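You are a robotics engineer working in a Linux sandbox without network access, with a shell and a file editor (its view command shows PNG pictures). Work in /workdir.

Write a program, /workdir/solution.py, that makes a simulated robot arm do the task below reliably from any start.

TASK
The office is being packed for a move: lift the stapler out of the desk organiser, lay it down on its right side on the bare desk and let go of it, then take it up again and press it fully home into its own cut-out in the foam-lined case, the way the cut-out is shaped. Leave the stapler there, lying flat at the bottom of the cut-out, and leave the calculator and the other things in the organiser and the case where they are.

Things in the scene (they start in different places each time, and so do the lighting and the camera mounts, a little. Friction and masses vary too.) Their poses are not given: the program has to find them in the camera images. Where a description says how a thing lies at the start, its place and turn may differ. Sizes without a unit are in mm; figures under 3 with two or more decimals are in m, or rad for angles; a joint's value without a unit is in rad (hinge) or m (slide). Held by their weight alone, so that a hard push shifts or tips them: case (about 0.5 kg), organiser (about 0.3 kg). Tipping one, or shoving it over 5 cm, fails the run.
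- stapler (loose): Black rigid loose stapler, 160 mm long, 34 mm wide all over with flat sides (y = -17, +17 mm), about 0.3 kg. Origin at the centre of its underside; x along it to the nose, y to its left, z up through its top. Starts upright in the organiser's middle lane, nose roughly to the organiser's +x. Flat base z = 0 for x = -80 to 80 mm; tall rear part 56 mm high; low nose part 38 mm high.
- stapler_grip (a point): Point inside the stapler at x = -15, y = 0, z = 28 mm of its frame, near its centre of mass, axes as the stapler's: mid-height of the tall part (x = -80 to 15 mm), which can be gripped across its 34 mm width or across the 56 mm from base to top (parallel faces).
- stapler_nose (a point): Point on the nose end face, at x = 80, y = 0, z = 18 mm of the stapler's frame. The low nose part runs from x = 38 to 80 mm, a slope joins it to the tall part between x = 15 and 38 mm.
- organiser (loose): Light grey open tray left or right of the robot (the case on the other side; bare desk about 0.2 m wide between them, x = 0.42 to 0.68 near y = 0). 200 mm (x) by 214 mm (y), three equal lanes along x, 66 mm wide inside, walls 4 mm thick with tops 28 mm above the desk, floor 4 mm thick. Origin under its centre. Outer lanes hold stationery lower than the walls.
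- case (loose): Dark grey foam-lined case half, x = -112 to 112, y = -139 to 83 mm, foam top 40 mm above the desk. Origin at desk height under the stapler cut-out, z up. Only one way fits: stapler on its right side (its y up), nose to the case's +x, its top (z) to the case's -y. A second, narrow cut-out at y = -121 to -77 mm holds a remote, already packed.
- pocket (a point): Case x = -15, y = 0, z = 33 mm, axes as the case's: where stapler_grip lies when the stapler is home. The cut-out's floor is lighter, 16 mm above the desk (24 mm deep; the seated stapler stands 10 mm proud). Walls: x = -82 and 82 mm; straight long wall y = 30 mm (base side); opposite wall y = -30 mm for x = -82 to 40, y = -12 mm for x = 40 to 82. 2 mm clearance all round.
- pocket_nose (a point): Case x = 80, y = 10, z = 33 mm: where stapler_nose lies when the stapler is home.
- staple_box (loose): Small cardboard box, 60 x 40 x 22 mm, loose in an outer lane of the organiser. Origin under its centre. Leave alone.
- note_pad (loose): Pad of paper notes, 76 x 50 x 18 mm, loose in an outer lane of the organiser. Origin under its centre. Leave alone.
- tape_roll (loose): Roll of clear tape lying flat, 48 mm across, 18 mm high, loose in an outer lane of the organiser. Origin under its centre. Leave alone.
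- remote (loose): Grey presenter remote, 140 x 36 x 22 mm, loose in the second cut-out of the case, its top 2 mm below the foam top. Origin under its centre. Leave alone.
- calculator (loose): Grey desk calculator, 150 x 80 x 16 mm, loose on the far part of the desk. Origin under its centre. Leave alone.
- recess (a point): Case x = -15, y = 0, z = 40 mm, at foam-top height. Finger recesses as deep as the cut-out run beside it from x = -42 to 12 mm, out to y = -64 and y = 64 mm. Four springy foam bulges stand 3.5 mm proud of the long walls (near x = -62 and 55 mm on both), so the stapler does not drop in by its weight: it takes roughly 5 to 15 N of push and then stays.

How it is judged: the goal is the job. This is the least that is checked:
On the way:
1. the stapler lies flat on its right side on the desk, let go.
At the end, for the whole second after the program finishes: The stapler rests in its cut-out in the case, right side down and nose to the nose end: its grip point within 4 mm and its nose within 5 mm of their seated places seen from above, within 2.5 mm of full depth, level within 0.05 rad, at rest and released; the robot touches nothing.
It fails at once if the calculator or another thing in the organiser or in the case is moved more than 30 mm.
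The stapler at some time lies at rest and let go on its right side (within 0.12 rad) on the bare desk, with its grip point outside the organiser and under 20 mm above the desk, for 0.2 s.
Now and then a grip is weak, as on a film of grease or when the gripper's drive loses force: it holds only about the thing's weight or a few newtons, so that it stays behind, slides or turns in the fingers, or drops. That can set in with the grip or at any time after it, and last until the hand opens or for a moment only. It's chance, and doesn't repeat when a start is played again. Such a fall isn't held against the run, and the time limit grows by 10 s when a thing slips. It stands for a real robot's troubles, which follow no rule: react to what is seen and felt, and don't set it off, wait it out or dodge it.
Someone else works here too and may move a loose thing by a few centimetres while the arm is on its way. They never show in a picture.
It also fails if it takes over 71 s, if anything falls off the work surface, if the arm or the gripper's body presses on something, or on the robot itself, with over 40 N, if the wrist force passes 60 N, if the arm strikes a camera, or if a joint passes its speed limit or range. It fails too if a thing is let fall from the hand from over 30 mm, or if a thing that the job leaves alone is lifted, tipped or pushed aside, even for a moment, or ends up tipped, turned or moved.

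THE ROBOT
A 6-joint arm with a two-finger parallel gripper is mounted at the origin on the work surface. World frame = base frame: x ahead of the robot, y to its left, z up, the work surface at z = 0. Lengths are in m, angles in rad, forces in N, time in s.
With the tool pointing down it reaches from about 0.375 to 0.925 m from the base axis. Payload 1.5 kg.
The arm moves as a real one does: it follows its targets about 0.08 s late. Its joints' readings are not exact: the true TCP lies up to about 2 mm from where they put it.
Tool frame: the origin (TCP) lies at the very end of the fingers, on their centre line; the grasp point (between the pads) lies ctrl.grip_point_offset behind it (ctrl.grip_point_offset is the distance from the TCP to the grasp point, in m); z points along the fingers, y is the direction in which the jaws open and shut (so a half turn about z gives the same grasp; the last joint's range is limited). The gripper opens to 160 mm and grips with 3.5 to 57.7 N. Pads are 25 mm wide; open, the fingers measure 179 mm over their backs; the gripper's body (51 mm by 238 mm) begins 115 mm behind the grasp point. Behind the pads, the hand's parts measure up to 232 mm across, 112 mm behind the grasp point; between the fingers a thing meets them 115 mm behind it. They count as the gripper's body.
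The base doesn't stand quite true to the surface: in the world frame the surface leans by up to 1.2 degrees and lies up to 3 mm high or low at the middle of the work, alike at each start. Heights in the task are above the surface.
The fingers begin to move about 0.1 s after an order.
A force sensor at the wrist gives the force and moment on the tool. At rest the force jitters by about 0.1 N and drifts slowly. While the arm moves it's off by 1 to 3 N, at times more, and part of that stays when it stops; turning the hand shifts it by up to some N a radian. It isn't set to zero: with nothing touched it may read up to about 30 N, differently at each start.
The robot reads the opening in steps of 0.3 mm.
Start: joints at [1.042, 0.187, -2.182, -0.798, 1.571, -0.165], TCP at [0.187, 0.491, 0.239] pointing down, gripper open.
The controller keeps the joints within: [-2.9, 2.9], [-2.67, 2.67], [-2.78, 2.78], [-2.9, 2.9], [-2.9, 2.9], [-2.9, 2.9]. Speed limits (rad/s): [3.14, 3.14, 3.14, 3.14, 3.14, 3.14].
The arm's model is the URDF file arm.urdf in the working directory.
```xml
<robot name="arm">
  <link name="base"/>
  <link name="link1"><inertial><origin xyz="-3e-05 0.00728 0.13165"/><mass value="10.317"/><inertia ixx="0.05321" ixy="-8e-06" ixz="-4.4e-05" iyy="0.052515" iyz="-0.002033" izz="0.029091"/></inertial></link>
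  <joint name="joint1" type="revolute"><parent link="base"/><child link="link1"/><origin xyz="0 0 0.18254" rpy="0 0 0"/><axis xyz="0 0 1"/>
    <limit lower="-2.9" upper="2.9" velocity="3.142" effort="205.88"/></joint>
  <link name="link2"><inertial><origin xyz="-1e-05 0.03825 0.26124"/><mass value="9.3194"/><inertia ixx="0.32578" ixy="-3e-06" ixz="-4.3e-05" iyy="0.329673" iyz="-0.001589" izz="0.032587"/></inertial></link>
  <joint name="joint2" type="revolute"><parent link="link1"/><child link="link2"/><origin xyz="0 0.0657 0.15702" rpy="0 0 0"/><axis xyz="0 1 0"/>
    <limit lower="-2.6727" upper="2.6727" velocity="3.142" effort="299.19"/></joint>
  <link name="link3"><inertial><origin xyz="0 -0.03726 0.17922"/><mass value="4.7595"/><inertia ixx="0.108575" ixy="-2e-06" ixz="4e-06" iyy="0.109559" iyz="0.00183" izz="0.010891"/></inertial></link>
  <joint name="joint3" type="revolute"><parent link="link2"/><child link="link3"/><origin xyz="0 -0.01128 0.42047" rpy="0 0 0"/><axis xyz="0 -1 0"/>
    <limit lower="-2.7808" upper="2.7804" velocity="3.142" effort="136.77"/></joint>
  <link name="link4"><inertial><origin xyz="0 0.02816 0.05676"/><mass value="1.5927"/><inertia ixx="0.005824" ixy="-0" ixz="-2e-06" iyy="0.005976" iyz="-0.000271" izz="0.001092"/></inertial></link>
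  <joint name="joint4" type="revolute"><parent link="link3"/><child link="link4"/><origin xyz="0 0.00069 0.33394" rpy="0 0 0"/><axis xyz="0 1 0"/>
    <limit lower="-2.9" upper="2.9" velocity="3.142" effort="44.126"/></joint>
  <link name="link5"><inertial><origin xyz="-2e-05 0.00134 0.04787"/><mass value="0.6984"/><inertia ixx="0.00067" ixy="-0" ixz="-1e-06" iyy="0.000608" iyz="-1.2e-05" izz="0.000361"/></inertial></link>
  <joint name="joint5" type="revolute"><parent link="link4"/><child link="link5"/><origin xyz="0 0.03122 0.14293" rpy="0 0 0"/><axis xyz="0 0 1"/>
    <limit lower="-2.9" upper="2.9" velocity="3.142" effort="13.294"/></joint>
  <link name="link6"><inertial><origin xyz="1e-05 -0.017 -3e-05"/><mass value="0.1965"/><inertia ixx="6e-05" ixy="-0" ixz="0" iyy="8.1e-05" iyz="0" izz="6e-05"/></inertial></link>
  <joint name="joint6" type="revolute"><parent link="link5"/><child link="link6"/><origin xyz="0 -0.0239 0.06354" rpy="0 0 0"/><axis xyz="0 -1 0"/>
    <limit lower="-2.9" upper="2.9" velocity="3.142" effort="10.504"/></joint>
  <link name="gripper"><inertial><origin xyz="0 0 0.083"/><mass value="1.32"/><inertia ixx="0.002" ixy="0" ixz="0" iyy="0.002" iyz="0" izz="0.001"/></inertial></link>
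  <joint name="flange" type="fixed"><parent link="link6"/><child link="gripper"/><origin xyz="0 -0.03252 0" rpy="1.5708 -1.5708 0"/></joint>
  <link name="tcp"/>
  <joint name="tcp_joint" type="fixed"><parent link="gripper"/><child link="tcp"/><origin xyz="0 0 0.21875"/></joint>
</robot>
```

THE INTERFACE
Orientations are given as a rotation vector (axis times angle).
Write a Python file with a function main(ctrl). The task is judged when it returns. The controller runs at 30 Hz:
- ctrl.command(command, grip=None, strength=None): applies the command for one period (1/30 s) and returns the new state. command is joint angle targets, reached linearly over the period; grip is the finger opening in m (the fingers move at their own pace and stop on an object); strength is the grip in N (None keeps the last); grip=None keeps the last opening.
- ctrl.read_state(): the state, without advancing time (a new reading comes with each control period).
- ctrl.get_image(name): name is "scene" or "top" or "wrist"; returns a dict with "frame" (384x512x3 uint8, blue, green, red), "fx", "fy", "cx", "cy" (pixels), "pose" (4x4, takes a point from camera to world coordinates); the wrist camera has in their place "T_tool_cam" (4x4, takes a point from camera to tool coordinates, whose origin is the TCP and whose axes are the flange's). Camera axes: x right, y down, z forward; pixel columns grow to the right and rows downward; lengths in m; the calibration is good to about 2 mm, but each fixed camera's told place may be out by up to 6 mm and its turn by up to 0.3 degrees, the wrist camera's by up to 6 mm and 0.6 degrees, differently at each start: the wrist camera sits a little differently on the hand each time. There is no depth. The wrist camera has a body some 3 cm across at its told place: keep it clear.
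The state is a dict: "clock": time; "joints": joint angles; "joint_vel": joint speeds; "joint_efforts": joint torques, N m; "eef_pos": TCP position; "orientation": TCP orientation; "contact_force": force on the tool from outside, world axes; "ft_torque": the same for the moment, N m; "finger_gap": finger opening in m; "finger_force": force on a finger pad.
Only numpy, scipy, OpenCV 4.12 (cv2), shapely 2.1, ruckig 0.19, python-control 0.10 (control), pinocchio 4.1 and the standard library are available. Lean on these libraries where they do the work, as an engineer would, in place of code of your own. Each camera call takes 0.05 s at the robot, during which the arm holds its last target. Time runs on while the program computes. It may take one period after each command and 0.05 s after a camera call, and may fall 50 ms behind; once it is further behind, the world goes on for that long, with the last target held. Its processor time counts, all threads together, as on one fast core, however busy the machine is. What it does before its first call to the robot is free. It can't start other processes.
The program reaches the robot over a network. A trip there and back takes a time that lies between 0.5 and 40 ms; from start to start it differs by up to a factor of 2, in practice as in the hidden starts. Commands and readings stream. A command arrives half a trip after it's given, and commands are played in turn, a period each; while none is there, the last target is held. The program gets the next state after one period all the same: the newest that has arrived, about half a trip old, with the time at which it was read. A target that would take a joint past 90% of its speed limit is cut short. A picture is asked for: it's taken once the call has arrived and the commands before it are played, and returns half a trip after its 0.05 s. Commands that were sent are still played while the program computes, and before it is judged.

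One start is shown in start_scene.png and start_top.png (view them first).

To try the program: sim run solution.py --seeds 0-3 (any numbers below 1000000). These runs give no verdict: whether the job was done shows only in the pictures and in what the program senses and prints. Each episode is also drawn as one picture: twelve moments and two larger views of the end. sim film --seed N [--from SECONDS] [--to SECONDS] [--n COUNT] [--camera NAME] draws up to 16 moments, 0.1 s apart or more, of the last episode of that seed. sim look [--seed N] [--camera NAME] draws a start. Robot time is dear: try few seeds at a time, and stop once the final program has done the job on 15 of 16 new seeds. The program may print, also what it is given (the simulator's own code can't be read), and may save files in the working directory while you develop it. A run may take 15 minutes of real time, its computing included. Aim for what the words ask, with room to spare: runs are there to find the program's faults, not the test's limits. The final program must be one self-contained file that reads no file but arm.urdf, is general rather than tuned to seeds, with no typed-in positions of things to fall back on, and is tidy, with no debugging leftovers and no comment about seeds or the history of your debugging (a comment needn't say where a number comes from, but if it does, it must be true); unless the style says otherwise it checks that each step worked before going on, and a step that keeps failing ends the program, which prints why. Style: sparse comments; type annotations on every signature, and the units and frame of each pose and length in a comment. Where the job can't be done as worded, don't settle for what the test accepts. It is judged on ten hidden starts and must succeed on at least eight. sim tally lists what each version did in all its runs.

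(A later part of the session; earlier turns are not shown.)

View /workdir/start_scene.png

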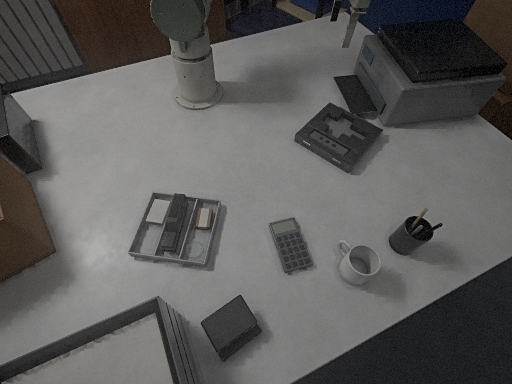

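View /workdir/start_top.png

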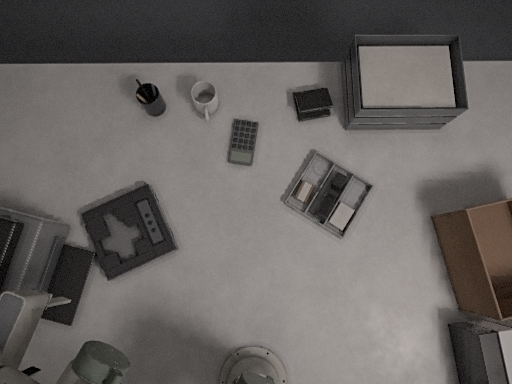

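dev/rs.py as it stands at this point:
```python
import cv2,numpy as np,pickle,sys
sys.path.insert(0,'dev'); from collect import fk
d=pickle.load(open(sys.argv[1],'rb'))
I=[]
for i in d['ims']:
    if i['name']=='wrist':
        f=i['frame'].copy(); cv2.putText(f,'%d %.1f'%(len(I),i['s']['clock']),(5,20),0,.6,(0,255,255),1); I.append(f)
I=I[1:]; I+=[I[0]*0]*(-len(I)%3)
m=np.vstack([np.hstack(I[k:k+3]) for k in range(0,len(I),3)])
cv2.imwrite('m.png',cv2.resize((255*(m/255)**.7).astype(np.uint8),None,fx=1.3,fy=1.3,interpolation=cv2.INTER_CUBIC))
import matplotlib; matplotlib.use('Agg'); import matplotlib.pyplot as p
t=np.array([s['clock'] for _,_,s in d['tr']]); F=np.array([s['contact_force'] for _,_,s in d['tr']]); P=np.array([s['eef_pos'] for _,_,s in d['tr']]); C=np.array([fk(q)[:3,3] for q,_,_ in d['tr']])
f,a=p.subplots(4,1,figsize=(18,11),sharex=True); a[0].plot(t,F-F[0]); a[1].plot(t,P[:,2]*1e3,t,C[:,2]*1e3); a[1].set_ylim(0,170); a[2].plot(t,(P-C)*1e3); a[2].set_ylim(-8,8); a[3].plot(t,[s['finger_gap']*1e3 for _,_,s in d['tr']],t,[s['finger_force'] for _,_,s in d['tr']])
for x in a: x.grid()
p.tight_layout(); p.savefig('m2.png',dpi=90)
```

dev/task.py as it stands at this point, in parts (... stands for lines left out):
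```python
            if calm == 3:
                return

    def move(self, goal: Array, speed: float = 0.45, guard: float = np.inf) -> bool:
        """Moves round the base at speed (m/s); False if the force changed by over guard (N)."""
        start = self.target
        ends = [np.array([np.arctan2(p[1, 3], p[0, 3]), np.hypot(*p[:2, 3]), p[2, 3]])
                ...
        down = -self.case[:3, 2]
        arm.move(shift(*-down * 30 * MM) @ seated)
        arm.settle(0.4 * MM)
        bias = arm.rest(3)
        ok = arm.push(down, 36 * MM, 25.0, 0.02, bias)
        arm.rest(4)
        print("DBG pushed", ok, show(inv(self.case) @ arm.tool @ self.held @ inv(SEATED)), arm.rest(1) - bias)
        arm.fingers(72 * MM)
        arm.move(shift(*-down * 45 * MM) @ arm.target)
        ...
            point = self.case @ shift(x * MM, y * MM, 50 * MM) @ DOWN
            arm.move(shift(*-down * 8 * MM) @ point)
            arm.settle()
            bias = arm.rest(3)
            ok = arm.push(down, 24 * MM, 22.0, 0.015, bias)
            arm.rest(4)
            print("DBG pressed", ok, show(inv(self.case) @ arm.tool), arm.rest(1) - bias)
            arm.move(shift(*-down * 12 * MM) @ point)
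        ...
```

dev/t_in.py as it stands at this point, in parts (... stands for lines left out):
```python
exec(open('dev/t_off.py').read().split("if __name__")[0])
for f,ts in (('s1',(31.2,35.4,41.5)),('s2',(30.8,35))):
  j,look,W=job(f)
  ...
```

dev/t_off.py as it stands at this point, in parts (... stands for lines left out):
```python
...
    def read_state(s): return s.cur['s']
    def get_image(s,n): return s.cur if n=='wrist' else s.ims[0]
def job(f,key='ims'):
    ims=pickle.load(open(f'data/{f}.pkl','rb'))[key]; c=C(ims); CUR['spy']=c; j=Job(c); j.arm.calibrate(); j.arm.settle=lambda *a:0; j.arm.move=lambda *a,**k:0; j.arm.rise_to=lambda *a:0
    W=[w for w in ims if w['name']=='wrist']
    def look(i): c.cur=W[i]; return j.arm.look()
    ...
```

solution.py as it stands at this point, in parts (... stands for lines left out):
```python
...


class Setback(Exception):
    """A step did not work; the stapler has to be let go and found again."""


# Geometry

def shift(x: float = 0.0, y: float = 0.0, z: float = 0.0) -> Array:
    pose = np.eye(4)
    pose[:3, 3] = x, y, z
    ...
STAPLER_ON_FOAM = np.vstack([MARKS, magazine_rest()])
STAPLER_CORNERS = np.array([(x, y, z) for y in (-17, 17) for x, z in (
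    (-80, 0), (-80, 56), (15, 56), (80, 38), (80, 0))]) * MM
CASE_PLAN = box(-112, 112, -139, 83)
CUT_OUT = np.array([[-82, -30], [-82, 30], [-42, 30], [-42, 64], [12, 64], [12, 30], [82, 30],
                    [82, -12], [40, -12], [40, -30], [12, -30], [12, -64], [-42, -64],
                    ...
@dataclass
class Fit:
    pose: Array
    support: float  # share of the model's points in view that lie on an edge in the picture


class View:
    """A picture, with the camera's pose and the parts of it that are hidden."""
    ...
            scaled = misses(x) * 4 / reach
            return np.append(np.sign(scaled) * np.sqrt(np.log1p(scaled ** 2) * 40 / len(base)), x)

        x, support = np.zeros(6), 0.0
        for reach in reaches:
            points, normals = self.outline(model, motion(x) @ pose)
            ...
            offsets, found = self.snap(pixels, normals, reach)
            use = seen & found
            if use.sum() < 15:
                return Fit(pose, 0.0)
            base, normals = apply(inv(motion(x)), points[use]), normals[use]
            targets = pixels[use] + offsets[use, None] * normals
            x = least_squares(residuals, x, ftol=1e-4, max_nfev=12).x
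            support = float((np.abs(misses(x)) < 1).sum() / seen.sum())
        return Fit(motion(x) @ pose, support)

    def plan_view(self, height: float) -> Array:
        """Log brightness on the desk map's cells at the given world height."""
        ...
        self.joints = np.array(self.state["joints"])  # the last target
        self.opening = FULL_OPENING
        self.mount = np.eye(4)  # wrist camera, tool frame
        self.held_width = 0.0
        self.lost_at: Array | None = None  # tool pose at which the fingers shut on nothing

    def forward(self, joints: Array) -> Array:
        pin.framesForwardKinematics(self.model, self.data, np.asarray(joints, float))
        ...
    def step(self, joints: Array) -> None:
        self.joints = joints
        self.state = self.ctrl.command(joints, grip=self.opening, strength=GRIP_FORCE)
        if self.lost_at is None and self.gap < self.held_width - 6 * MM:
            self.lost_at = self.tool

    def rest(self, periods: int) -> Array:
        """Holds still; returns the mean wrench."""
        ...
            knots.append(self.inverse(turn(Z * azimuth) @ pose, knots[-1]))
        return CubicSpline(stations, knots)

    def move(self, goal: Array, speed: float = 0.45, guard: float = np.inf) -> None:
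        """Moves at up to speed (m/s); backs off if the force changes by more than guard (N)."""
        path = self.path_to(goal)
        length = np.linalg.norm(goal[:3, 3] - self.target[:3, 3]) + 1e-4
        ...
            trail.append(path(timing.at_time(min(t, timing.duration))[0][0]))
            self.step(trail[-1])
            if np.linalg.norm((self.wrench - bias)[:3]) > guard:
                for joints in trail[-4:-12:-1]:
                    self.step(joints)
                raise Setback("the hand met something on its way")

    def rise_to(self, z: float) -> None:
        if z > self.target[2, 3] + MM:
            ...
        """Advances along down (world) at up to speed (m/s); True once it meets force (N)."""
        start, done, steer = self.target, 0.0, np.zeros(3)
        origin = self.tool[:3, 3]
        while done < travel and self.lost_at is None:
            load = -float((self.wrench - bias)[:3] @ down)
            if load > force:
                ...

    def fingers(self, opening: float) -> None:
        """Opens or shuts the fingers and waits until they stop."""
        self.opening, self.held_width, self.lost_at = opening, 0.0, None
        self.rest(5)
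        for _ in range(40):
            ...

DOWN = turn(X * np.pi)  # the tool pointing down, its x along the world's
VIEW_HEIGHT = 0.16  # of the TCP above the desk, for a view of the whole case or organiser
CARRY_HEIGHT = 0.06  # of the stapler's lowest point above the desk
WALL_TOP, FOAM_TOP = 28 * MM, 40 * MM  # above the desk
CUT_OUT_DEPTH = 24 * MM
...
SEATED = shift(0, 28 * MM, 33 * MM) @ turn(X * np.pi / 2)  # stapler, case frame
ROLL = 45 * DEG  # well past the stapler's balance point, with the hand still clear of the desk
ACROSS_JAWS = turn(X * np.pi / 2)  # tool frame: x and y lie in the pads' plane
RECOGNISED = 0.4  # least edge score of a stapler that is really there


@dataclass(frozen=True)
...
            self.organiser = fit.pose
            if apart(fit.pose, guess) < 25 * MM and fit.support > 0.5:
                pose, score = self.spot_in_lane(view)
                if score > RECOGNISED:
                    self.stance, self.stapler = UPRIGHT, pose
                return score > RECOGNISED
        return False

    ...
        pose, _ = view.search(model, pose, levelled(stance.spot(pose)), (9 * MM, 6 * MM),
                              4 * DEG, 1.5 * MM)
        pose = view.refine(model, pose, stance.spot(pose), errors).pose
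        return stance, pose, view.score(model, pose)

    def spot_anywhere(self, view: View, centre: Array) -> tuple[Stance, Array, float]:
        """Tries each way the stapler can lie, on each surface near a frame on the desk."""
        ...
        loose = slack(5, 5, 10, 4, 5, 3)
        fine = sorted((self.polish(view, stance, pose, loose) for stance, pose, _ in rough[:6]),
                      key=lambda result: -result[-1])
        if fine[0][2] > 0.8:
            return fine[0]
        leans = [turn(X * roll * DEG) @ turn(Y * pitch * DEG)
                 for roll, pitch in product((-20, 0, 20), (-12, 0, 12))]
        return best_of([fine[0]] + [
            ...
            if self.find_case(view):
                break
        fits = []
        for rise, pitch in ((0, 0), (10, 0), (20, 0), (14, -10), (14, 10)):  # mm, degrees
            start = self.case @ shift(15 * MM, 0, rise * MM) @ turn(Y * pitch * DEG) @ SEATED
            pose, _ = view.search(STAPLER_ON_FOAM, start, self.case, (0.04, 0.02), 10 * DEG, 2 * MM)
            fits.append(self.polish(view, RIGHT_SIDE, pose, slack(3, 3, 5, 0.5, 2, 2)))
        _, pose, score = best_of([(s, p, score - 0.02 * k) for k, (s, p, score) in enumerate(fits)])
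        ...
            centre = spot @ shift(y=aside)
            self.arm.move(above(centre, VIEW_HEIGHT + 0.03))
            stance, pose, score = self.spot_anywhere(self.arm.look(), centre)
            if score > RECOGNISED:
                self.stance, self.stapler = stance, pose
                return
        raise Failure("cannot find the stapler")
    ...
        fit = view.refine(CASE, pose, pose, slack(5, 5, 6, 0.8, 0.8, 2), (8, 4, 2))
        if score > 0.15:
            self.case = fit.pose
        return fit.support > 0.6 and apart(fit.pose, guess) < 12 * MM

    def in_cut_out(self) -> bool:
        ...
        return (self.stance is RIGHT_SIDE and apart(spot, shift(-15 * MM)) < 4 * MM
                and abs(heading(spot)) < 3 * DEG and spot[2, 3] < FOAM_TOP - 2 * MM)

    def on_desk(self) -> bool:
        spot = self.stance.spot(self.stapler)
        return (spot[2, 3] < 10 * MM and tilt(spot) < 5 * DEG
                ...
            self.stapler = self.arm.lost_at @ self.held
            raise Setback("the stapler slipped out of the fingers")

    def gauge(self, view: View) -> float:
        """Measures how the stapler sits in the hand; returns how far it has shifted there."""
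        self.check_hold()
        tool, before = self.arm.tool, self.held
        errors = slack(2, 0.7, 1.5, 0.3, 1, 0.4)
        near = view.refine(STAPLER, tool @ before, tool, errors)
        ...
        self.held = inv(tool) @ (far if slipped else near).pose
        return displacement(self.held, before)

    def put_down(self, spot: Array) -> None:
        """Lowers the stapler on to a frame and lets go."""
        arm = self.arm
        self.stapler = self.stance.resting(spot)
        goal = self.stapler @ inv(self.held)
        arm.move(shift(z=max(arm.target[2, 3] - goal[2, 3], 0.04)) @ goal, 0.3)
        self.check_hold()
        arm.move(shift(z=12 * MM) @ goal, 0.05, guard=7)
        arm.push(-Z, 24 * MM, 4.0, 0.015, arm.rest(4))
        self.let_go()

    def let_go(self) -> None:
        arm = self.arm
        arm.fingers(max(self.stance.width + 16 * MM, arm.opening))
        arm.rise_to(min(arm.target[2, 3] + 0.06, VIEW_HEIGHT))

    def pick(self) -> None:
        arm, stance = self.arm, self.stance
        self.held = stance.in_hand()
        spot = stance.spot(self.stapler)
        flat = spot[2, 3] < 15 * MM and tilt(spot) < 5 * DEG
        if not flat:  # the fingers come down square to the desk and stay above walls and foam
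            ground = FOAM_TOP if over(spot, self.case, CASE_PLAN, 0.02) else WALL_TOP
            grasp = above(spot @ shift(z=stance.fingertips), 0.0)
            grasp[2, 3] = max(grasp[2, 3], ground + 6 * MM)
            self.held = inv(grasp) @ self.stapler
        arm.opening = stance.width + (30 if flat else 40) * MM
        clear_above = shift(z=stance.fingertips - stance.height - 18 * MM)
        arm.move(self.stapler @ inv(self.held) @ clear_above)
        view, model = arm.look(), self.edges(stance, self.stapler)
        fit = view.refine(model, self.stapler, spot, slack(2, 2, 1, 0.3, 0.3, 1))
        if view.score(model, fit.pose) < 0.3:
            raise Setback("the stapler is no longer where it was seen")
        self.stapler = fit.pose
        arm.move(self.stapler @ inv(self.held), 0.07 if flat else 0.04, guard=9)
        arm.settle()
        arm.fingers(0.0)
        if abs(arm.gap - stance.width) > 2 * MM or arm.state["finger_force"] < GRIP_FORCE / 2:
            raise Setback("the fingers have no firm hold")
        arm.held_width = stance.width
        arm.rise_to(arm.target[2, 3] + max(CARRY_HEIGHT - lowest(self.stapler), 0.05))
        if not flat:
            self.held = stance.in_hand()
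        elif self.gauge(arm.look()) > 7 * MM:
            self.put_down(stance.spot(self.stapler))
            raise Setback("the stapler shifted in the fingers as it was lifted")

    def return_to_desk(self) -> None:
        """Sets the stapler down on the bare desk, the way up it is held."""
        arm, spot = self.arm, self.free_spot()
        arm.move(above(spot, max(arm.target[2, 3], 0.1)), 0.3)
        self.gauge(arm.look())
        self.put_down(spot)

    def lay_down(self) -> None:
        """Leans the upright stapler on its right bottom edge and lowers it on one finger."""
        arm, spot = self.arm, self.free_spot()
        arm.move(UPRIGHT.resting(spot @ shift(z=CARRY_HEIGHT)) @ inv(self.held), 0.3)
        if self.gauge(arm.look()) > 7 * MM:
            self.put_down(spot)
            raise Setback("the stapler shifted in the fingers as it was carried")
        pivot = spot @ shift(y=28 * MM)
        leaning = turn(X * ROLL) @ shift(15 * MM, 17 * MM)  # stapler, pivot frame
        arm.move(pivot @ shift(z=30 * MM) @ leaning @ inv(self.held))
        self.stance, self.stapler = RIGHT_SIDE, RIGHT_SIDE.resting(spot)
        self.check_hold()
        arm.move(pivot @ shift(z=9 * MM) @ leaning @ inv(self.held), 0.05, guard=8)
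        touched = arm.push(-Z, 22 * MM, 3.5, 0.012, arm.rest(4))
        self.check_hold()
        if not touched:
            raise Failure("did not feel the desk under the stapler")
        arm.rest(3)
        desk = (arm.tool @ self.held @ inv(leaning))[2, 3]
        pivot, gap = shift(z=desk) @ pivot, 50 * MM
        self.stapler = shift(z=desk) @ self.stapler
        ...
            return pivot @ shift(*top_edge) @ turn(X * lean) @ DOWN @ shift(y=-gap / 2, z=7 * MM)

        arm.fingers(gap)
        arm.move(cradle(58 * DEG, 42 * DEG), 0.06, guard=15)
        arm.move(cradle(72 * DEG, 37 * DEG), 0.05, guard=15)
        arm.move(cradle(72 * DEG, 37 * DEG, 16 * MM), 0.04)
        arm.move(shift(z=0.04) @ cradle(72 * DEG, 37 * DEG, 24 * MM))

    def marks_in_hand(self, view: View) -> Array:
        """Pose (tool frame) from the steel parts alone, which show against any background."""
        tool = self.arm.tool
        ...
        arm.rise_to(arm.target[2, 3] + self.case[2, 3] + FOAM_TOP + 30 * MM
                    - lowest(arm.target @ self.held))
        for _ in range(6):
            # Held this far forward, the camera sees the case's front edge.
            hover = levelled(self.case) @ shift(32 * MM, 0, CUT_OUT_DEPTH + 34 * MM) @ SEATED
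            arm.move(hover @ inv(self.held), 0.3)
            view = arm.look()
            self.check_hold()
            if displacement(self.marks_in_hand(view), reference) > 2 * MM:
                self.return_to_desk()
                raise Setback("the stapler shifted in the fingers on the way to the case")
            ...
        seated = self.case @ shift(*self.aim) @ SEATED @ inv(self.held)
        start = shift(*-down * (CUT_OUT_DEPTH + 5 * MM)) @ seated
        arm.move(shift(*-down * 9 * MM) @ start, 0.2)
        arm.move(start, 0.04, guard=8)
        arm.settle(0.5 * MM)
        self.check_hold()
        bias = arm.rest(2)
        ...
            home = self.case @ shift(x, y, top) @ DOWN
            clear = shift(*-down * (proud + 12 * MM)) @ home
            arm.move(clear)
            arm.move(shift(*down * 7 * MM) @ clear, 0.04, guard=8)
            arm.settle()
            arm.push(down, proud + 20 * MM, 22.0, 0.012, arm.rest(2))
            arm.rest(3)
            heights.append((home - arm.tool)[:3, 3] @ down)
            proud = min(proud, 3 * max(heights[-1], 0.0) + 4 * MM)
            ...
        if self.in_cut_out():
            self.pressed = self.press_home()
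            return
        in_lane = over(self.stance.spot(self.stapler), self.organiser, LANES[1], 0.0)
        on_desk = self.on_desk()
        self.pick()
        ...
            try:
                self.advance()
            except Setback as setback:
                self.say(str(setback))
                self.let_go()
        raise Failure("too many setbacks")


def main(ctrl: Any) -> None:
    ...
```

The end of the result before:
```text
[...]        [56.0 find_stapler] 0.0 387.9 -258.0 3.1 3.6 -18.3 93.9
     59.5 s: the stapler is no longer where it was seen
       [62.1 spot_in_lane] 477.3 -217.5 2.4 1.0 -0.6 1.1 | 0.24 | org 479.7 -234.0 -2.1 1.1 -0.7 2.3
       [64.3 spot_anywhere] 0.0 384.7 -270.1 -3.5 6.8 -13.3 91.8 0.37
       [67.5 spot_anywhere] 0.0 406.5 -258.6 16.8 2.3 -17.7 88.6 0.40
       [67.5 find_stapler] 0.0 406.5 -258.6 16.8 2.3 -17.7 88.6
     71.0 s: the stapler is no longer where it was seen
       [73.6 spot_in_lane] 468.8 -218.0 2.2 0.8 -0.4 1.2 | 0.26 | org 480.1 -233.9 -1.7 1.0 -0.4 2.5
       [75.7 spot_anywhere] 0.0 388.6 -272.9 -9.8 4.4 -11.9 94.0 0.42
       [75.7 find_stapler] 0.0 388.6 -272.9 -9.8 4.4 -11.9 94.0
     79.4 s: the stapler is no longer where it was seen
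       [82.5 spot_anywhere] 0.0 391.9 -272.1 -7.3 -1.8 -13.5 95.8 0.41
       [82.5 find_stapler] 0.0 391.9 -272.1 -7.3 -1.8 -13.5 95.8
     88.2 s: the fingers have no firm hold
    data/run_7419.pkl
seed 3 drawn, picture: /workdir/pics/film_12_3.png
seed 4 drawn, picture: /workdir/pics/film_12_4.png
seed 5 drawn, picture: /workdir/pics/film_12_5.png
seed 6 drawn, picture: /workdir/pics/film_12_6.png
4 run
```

```bash
cd /workdir; cp data/run_7419.pkl data/s6.pkl; python3 - <<'E'
import pickle
d=pickle.load(open('data/s6.pkl','rb')); d['ims']=[i for i in d['ims'] if 26<i['s']['clock']<45]; d['tr']=[t for t in d['tr'] if t[2]['clock']<36]; pickle.dump(d,open('data/tmp.pkl','wb'))
E
python3 dev/rs.py data/tmp.pkl; sim film --seed 6 --from 31 --to 35 --n 12 --camera wrist
```

View /workdir/m2.png

View /workdir/pics/film_12_6.png

```text
picture: /workdir/pics/part_1_6.png
```

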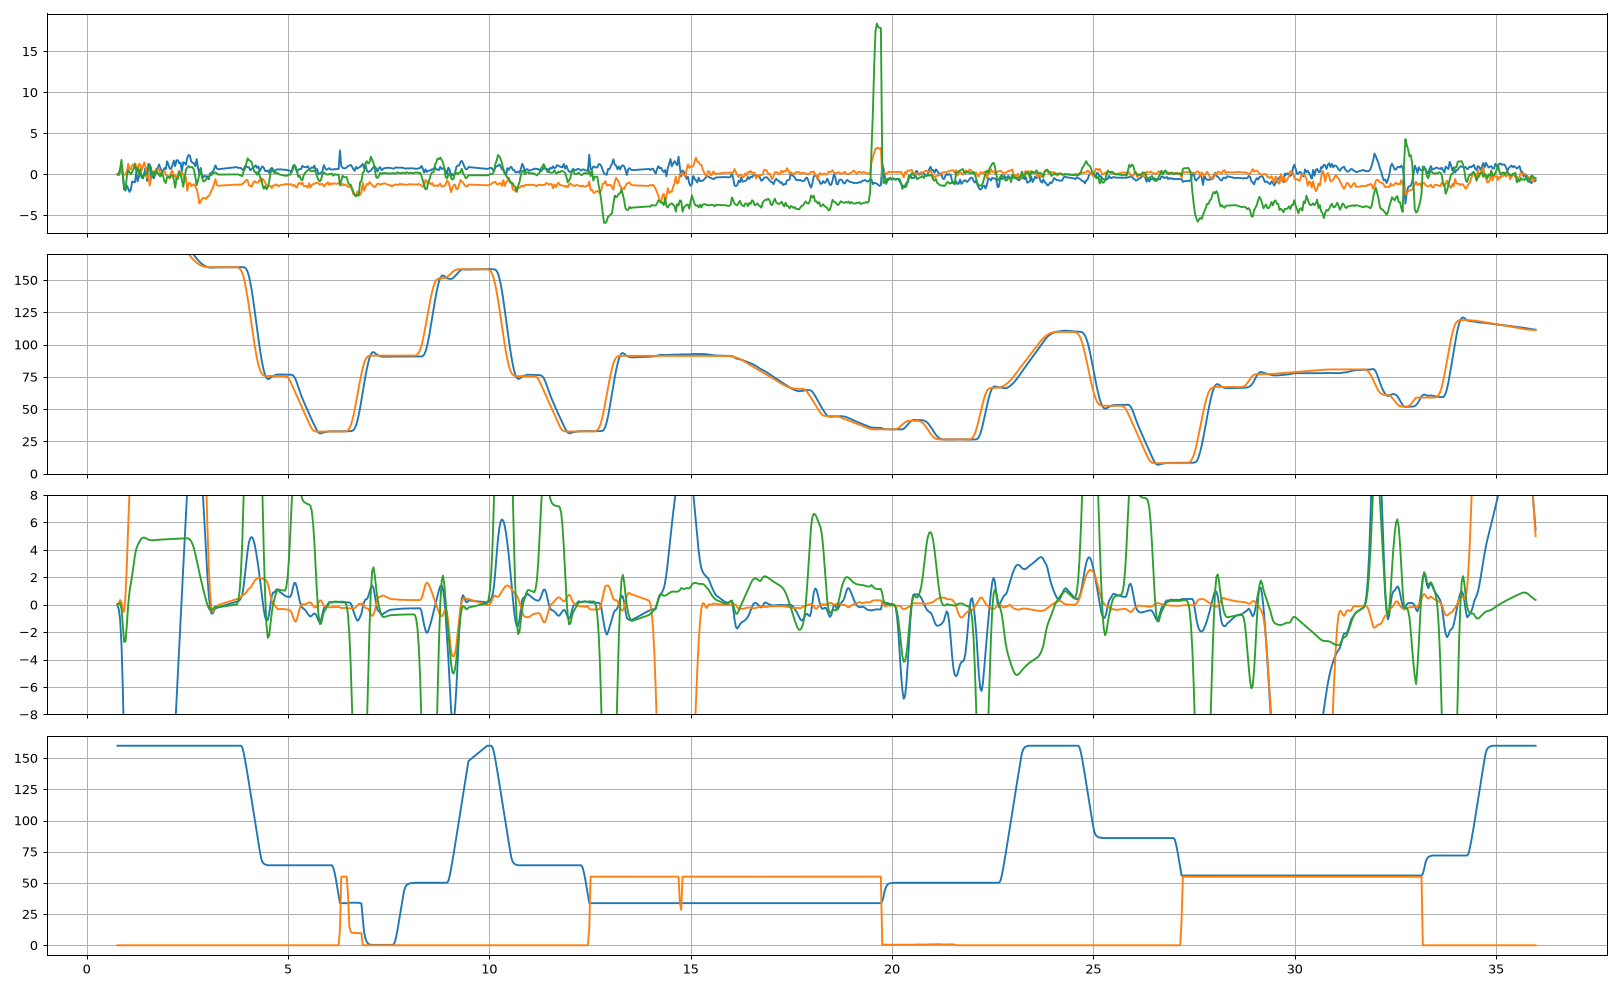

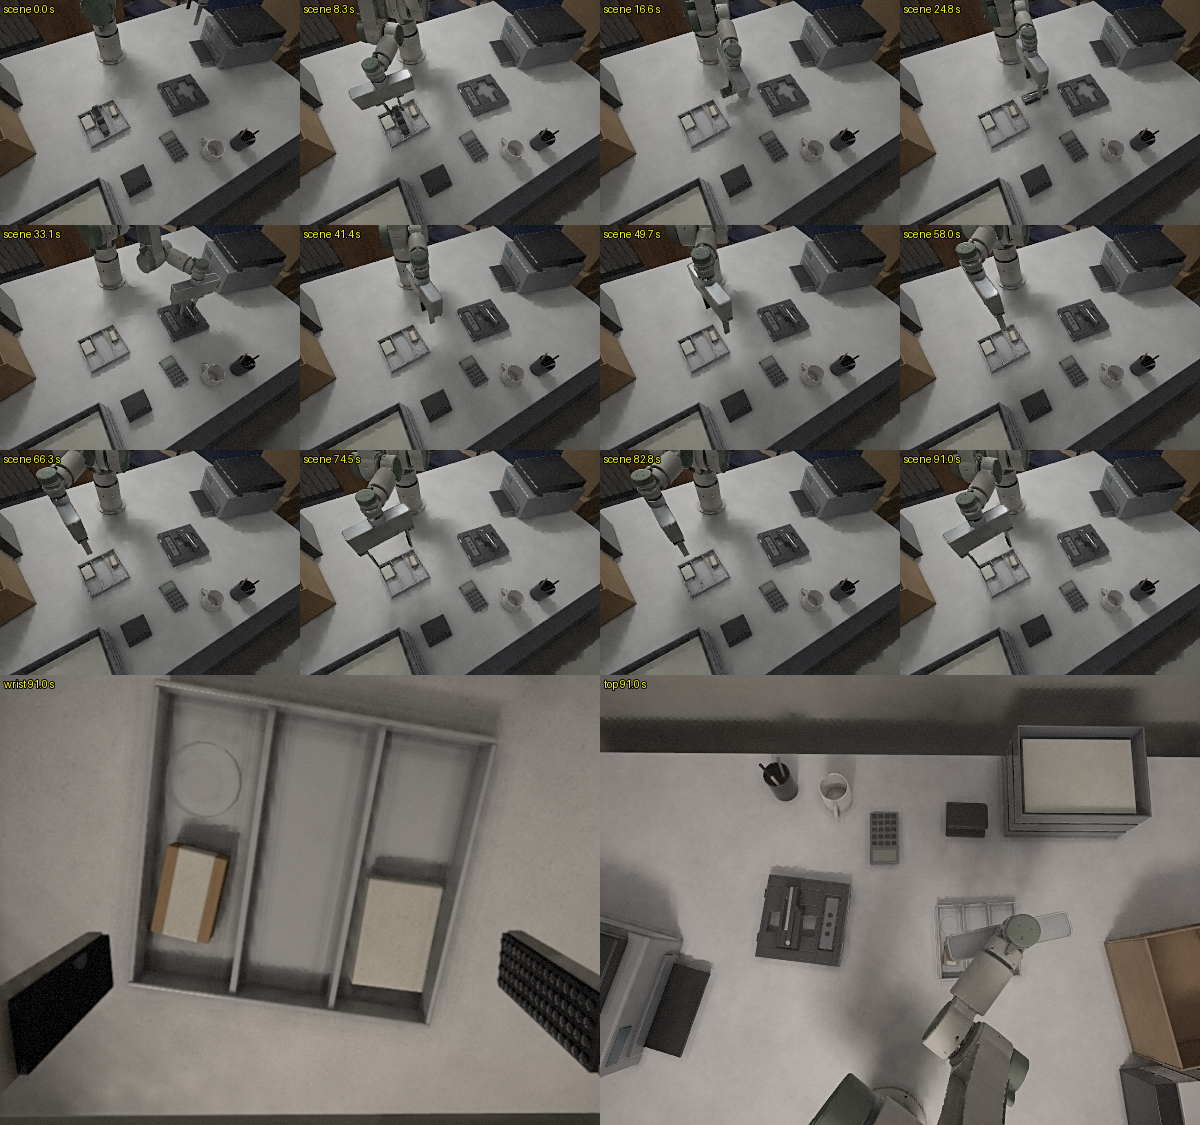

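```bash
cd /workdir; cat > dev/ed.py <<'E'
s=open('solution.py').read()
def rep(a,b,n=1):
    global s
    assert s.count(a)==n,(s.count(a),a); s=s.replace(a,b)
def between(a,b,new):
    global s
    i=s.index(a); j=s.index(b,i); s=s[:i]+new+s[j:]
def save(): open('solution.py','w').write(s)
E
python3 - <<'E'
exec(open('dev/ed.py').read())
rep('''    """A step did not work; the stapler has to be let go and found again."""
''','''    """A step did not work; the stapler has to be let go and found again."""


class Dropped(Setback):
    """The fingers have shut on nothing."""
''')
rep('''that lie on an edge in the picture
''','''that lie on an edge in the picture
    doubt: float  # largest standard deviation of the position
''')
rep("return Fit(pose, 0.0)","return Fit(pose, 0.0, np.inf)")
rep('''            x = least_squares(residuals, x, ftol=1e-4, max_nfev=12).x
            support = float((np.abs(misses(x)) < 1).sum() / seen.sum())
        return Fit(motion(x) @ pose, support)
''','''            result = least_squares(residuals, x, ftol=1e-4, max_nfev=12)
            x = result.x
        support = (np.abs(misses(x)) < 1).sum() / seen.sum()
        spread = np.sqrt(np.diag(np.linalg.inv(result.jac.T @ result.jac))) * errors
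        return Fit(motion(x) @ pose, float(support), float(spread[:3].max()))

    def brightness(self, points: Array) -> Array:
        """At those of the world points that show, as a share of the desk's brightness."""
        at = self.index(self.pixels(points))
        shades = self.smooth.ravel()[at][self.clear.ravel()[at] > 0]
        return shades / np.percentile(self.smooth[::8, ::8], 85)
''')
rep("x, support = np.zeros(6), 0.0","x = np.zeros(6)")
rep('''        self.held_width = 0.0
        self.lost_at: Array | None = None  # tool pose at which the fingers shut on nothing
''','''        self.held_width = 0.0  # zero while nothing is held
''')
rep('''        if self.lost_at is None and self.gap < self.held_width - 6 * MM:
            self.lost_at = self.tool
''','''        if self.gap < self.held_width - 6 * MM:
            self.held_width = 0.0
            raise Dropped("the stapler slipped out of the fingers")
''')
rep('''guard: float = np.inf) -> None:
        """Moves at up to speed (m/s); backs off if the force changes by more than guard (N)."""''','''guard: float = np.inf) -> bool:
        """Moves at up to speed (m/s); False if stopped by a change of force over guard (N)."""''')
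rep('''                for joints in trail[-4:-12:-1]:
                    self.step(joints)
                raise Setback("the hand met something on its way")
''','''                self.step(trail[max(len(trail) - 6, 0)])
                return False
        return True
''')
rep("while done < travel and self.lost_at is None:","while done < travel:")
rep("self.opening, self.held_width, self.lost_at = opening, 0.0, None","self.opening, self.held_width = opening, 0.0")
rep('''RECOGNISED = 0.4  # least edge score of a stapler that is really there
''','')
rep("score > RECOGNISED:\n                    self.stance, self.stapler = UPRIGHT, pose\n                return score > RECOGNISED","score > 0.42:\n                    self.stance, self.stapler = UPRIGHT, pose\n                return score > 0.42")
rep("if score > RECOGNISED:","if score > 0.5:")
rep('''        return stance, pose, view.score(model, pose)
''','''        shades = view.brightness(apply(pose, STAPLER_CORE))
        plausible = len(shades) > 5 and np.percentile(shades, 70) < 0.7 and lowest(pose) > -12 * MM
        return stance, pose, view.score(model, pose) if plausible else 0.0
''')
rep('''CASE_PLAN = box(''','''STAPLER_CORE = np.array([(x, 0, 46 if x < 15 else 32) for x in range(-50, 71, 5)]) * MM  # black
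CASE_PLAN = box(''')
rep('''        if fine[0][2] > 0.8:
            return fine[0]
''','''        stance, pose, score = fine[0]
        spot = stance.spot(pose)
        if score > 0.7 and tilt(spot) < 5 * DEG:
            return self.polish(view, stance, stance.resting(levelled(spot)),
                               slack(3, 3, 4, 0.7, 0.7, 2))
''')
rep("((0, 0), (10, 0), (20, 0), (14, -10), (14, 10))","((0, 0), (12, 0), (24, 0), (14, -10), (14, 10))")
rep("shift(15 * MM, 0, rise * MM)","shift(15 * MM, -10 * MM, rise * MM)")
rep('''self.case, (0.04, 0.02), 10 * DEG, 2 * MM)''','''self.case, (0.04, 0.03), 12 * DEG,
                                  3 * MM)''')
rep("return fit.support > 0.6 and apart","return fit.support > 0.6 and fit.doubt < 1.5 * MM and apart")
between('    def on_desk(','    def gauge(','''    def lies_flat(self) -> bool:
        """Whether the stapler rests on the desk or on the organiser's floor."""
        spot = self.stance.spot(self.stapler)
        ground = 0.0
        if over(spot, self.organiser, ORGANISER_PLAN, 0.0):
            ground = self.organiser[2, 3] + 4 * MM
        elif over(spot, self.case, CASE_PLAN, 0.0):
            return False
        return spot[2, 3] < ground + 9 * MM and tilt(spot) < 5 * DEG

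    # Handling the stapler

''')
between('    def put_down(','    def let_go(','''    def touch_down(self, goal: Array, doubt: float) -> None:
        """Lowers the tool until the stapler touches, within doubt of the height of goal."""
        arm = self.arm
        if arm.move(shift(z=doubt) @ goal, 0.04, guard=6):
            if not arm.push(-Z, doubt + 25 * MM, 3.5, 0.011, arm.rest(4)):
                raise Failure("did not feel the ground under the stapler")
        arm.rest(3)

    def put_down(self, spot: Array) -> None:
        arm = self.arm
        self.stapler = self.stance.resting(spot)
        goal = self.stapler @ inv(self.held)
        arm.move(shift(z=0.035) @ goal, 0.2)
        self.touch_down(goal, 6 * MM)

''')
between('    def pick(','    def return_to_desk(','''    def pick(self) -> None:
        arm, stance, flat = self.arm, self.stance, self.lies_flat()
        self.held = stance.in_hand()
        spot = stance.spot(self.stapler)
        if not flat:  # the fingers come down square to the desk and stay above walls and foam
            ground = (self.case[2, 3] + FOAM_TOP if over(spot, self.case, CASE_PLAN, 0.03)
                      else self.organiser[2, 3] + WALL_TOP)
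            grasp = above(spot @ shift(z=stance.fingertips), 0.0)
            grasp[2, 3] = max(grasp[2, 3], ground + 4 * MM)
            self.held = inv(grasp) @ self.stapler
        arm.opening = stance.width + (30 if flat else 40) * MM
        clear_above = shift(z=stance.fingertips - stance.height - 18 * MM)
        arm.move(self.stapler @ inv(self.held) @ clear_above)
        view, model = arm.look(), self.edges(stance, self.stapler)
        fit = view.refine(model, self.stapler, spot, slack(2, 2, 1, 0.3, 0.3, 1))
        if view.score(model, fit.pose) < 0.3:
            raise Setback("the stapler is no longer where it was seen")
        self.stapler = fit.pose
        grasp = self.stapler @ inv(self.held)
        if not arm.move(grasp, 0.07 if flat else 0.04, guard=9):
            if arm.tool[2, 3] > grasp[2, 3] + 8 * MM:
                raise Setback("the fingers met something on the way down")
            arm.move(shift(z=2 * MM) @ arm.tool)
            self.held = inv(arm.target) @ self.stapler
        arm.settle()
        arm.fingers(0.0)
        if abs(arm.gap - stance.width) > 2 * MM or arm.state["finger_force"] < GRIP_FORCE / 2:
            raise Setback("the fingers have no firm hold")
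        arm.held_width = stance.width
        arm.rise_to(arm.target[2, 3] + (LIFT if flat else LIFT + 0.02))
        if not flat:
            self.held = stance.in_hand()
        elif self.gauge(arm.look()) > 7 * MM:
            self.put_down(stance.spot(self.stapler))
            raise Setback("the stapler shifted in the fingers as it was lifted")

''')
rep("CARRY_HEIGHT = 0.06  # of the stapler's lowest point above the desk","LIFT = 0.05  # of the stapler, to clear the organiser's walls")
rep("UPRIGHT.resting(spot @ shift(z=CARRY_HEIGHT)) @ inv(self.held), 0.3)","UPRIGHT.resting(spot @ shift(z=LIFT + 5 * MM)) @ inv(self.held), 0.25)")
between('''        arm.move(pivot @ shift(z=30 * MM)''','''        desk = (arm.tool''','''        self.stance, self.stapler = RIGHT_SIDE, RIGHT_SIDE.resting(spot)
        arm.move(pivot @ shift(z=22 * MM) @ leaning @ inv(self.held))
        self.touch_down(pivot @ leaning @ inv(self.held), 8 * MM)
''')
between('''        arm.move(cradle(58''','''    def marks_in_hand''','''        if (arm.move(cradle(58 * DEG, 42 * DEG), 0.06, guard=12)
                and arm.move(cradle(72 * DEG, 37 * DEG), 0.05, guard=12)):
            arm.move(cradle(72 * DEG, 37 * DEG, 16 * MM), 0.04, guard=12)
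        arm.move(shift(z=0.04) @ cradle(72 * DEG, 37 * DEG, 24 * MM))

''')
rep('''            # Held this far forward, the camera sees the case's front edge.
            hover = levelled(self.case) @ shift(32 * MM, 0, CUT_OUT_DEPTH + 34 * MM) @ SEATED
            arm.move(hover @ inv(self.held), 0.3)''','''            hover = levelled(self.case) @ SIGHTING @ SEATED
            arm.move(hover @ inv(self.held), 0.3)''')
rep('''ROLL = 45''','''# From seated to where the camera sees the case's front and both its sides; case frame.
SIGHTING = shift(32 * MM, -24 * MM, CUT_OUT_DEPTH + 34 * MM)
ROLL = 45''')
rep("reference) > 2 * MM","reference) > 2.2 * MM")
rep('''        arm.move(start, 0.04, guard=8)
''','''        if not arm.move(start, 0.04, guard=7):
            self.say("the stapler met the foam too soon")
            arm.move(shift(*-down * 20 * MM) @ start)
            return False
''')
s=s.replace("            self.check_hold()\n","").replace("        self.check_hold()\n","")
rep('''            arm.move(shift(*down * 7 * MM) @ clear, 0.04, guard=8)
            arm.settle()
            arm.push(down, proud + 20 * MM, 22.0, 0.012, arm.rest(2))
''','''            bias = arm.rest(3)
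            arm.move(shift(*down * 8 * MM) @ clear, 0.04, guard=8)
            arm.push(down, proud + 20 * MM, 20.0, 0.008, bias)
''')
between('''        in_lane = over(''','''    def run(''','''        flat = self.lies_flat()
        in_organiser = over(self.stance.spot(self.stapler), self.organiser, ORGANISER_PLAN, 0.0)
        self.pick()
        if flat and self.stance is UPRIGHT:
            self.lay_down()
        elif flat and not in_organiser:
            self.say("took the stapler up from its right side on the desk")
            self.insert()
        else:
            self.return_to_desk()
            self.let_go()

''')
rep('''                self.say(str(setback))
''','''                self.say(str(setback))
                if isinstance(setback, Dropped):
                    self.stapler = arm.tool @ self.held
''')
save()
E
cat > dev/t_in.py <<'E'
exec(open('dev/t_off.py').read().split("if __name__")[0])
rf2=S.View.refine
def r3(self,m,*a,**k):
    r=rf2(self,m,*a,**k)
    if m is CASE: print('doubt',r.doubt*1e3)
    return r
S.View.refine=r3
def at(W,t): return np.argmin([abs(w['s']['clock']-t) for w in W])
for f,t in (('s6',31.5),('s1',24.9),('s2',24.4),('s1',31.2)):
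  j,look,W=job(f); v=look(at(W,t)); j.held=RIGHT_SIDE.in_hand()
  if t!=31.2: v.hide(apply(j.arm.tool@j.held,STAPLER_CORNERS))
  j.find_case(v)
j,look,W=job('s6')
for t in (3.3,24.3,37.5,39.7,44.3,47.5,56,67.5):
    v=look(at(W,t)); c=levelled(j.arm.tool@DOWN); c[2,3]=0; t=time.time(); st,p,_=j.spot_anywhere(v,c); print(time.time()-t,np.percentile(v.brightness(apply(p,STAPLER_CORE)),70))
j,look,W=job('s2')
for t in (3.3,17.6,30.8):
    v=look(at(W,t)); c=levelled(j.arm.tool@DOWN); c[2,3]=0; t=time.time(); st,p,_=j.spot_anywhere(v,c); print(time.time()-t,np.percentile(v.brightness(apply(p,STAPLER_CORE)),70))
# depth at which 4 N is first felt while inserting
for f,t0,cz in (('s1',25,.1),('s2',25,3.9),('run_3998',30,-2.3),('run_1242',27,5.2),('run_565',38,-2.1)):
    T=[s for _,_,s in pickle.load(open(f'data/{f}.pkl','rb'))['tr'] if s['clock']>t0]; b=T[10]['contact_force']
    print(f,[ '%.1f:%.0f'%(40+cz-(s['eef_pos'][2]*1e3-6.7),(s['contact_force']-b)[2]) for s in T[:130] if -1<40+cz-(s['eef_pos'][2]*1e3-6.7)<10][:34:2])
E
python3 dev/t_in.py
```

```text
   [0.0 calibrate] 67.4 -2.3 -194.0 -12.1 0.1 90.3 1.00
doubt 0.6219055613167266
   [0.0 find_case] 532.6 259.9 0.3 0.4 -0.3 -7.1 1.00 True
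   [0.0 calibrate] 69.5 3.5 -197.6 -12.2 0.1 90.2 1.00
doubt 0.6562088730930637
   [0.0 find_case] 603.1 -206.0 0.1 0.2 -0.8 22.6 0.95 True
   [0.0 calibrate] 71.2 -1.7 -199.5 -12.1 -0.1 89.8 0.96
doubt 0.7215127165661332
   [0.0 find_case] 438.1 200.5 3.9 0.0 -0.1 -21.6 0.94 True
   [0.0 calibrate] 69.5 3.5 -197.6 -12.2 0.1 90.2 1.00
doubt 0.2756591940616862
   [0.0 find_case] 603.2 -205.8 -0.2 0.6 -0.7 22.6 0.94 True
   [0.0 calibrate] 67.4 -2.3 -194.0 -12.1 0.1 90.3 1.00
   [0.0 spot_anywhere] 0.0 456.6 -241.7 1.6 0.4 0.3 -1.3 0.85
1.6165099143981934 0.35477436
   [0.0 spot_anywhere] 1.6 407.7 -23.4 0.7 0.1 -0.1 88.9 0.97
0.5834493637084961 0.3861263
   [0.0 spot_anywhere] 0.0 393.8 -116.6 10.7 -1.6 1.4 93.0 0.00
0.9552772045135498 1.0392148
   [0.0 spot_anywhere] 0.0 399.8 -128.1 -4.2 -4.0 6.3 92.7 0.00
0.9536411762237549 1.0282485
   [0.0 spot_anywhere] 0.0 398.5 -180.5 27.2 -3.2 -3.2 92.2 0.32
2.022547721862793 0.67858744
   [0.0 spot_anywhere] 0.0 411.3 -206.7 -3.4 -13.4 -0.6 93.6 0.45
2.0468215942382812 0.57501507
   [0.0 spot_anywhere] 0.0 402.6 -252.8 25.9 -2.4 -3.2 92.3 0.36
2.088935613632202 0.5538352
   [0.0 spot_anywhere] 0.0 410.8 -252.9 29.0 3.4 -20.4 90.0 0.43
1.971646785736084 0.66341466
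   [0.0 calibrate] 71.2 -1.7 -199.5 -12.1 -0.1 89.8 0.96
   [0.0 spot_anywhere] 0.0 565.4 -205.8 3.4 0.6 0.4 -24.5 0.66
1.9803822040557861 0.32322127
   [0.0 spot_anywhere] 1.6 609.3 8.6 2.5 -0.2 -0.0 110.1 0.96
0.5684185028076172 0.30469033
   [0.0 spot_anywhere] 1.6 424.2 205.5 18.4 -0.1 -0.2 -21.5 0.99
1.4879560470581055 0.34711987
s1 ['-0.6:-1', '0.3:-1', '1.2:-1', '2.1:-1', '3.0:-1', '3.9:-1', '4.8:-1', '5.4:-1', '6.1:-1', '6.7:2', '7.1:6', '7.6:9', '8.4:9', '9.3:10', '9.9:10']
s2 ['-0.8:-0', '0.0:-0', '0.8:-0', '1.7:-0', '2.5:2', '3.3:3', '4.1:4', '4.7:6', '4.9:7', '5.4:8', '6.2:10', '7.0:11', '7.8:11', '8.6:11', '9.3:10', '7.0:2']
run_3998 ['-1.0:1', '-0.0:0', '0.9:1', '1.7:1', '2.6:0', '3.6:1', '4.5:1', '5.2:2', '5.8:2', '6.4:2', '7.0:6', '7.6:10', '8.2:12', '9.0:12', '9.7:12']
run_1242 ['-0.7:0', '0.2:-0', '1.0:0', '1.8:0', '2.7:0', '3.6:0', '4.3:3', '4.8:6', '5.5:6', '6.4:6', '7.4:8', '8.2:10', '9.1:11', '10.0:11', '3.1:3']
run_565 ['-0.9:1', '-0.0:1', '0.8:1', '1.7:1', '2.6:1', '3.5:1', '4.2:1', '4.9:2', '5.5:2', '6.2:4', '6.7:8', '7.4:11', '8.2:13', '9.0:14', '9.8:16']
```

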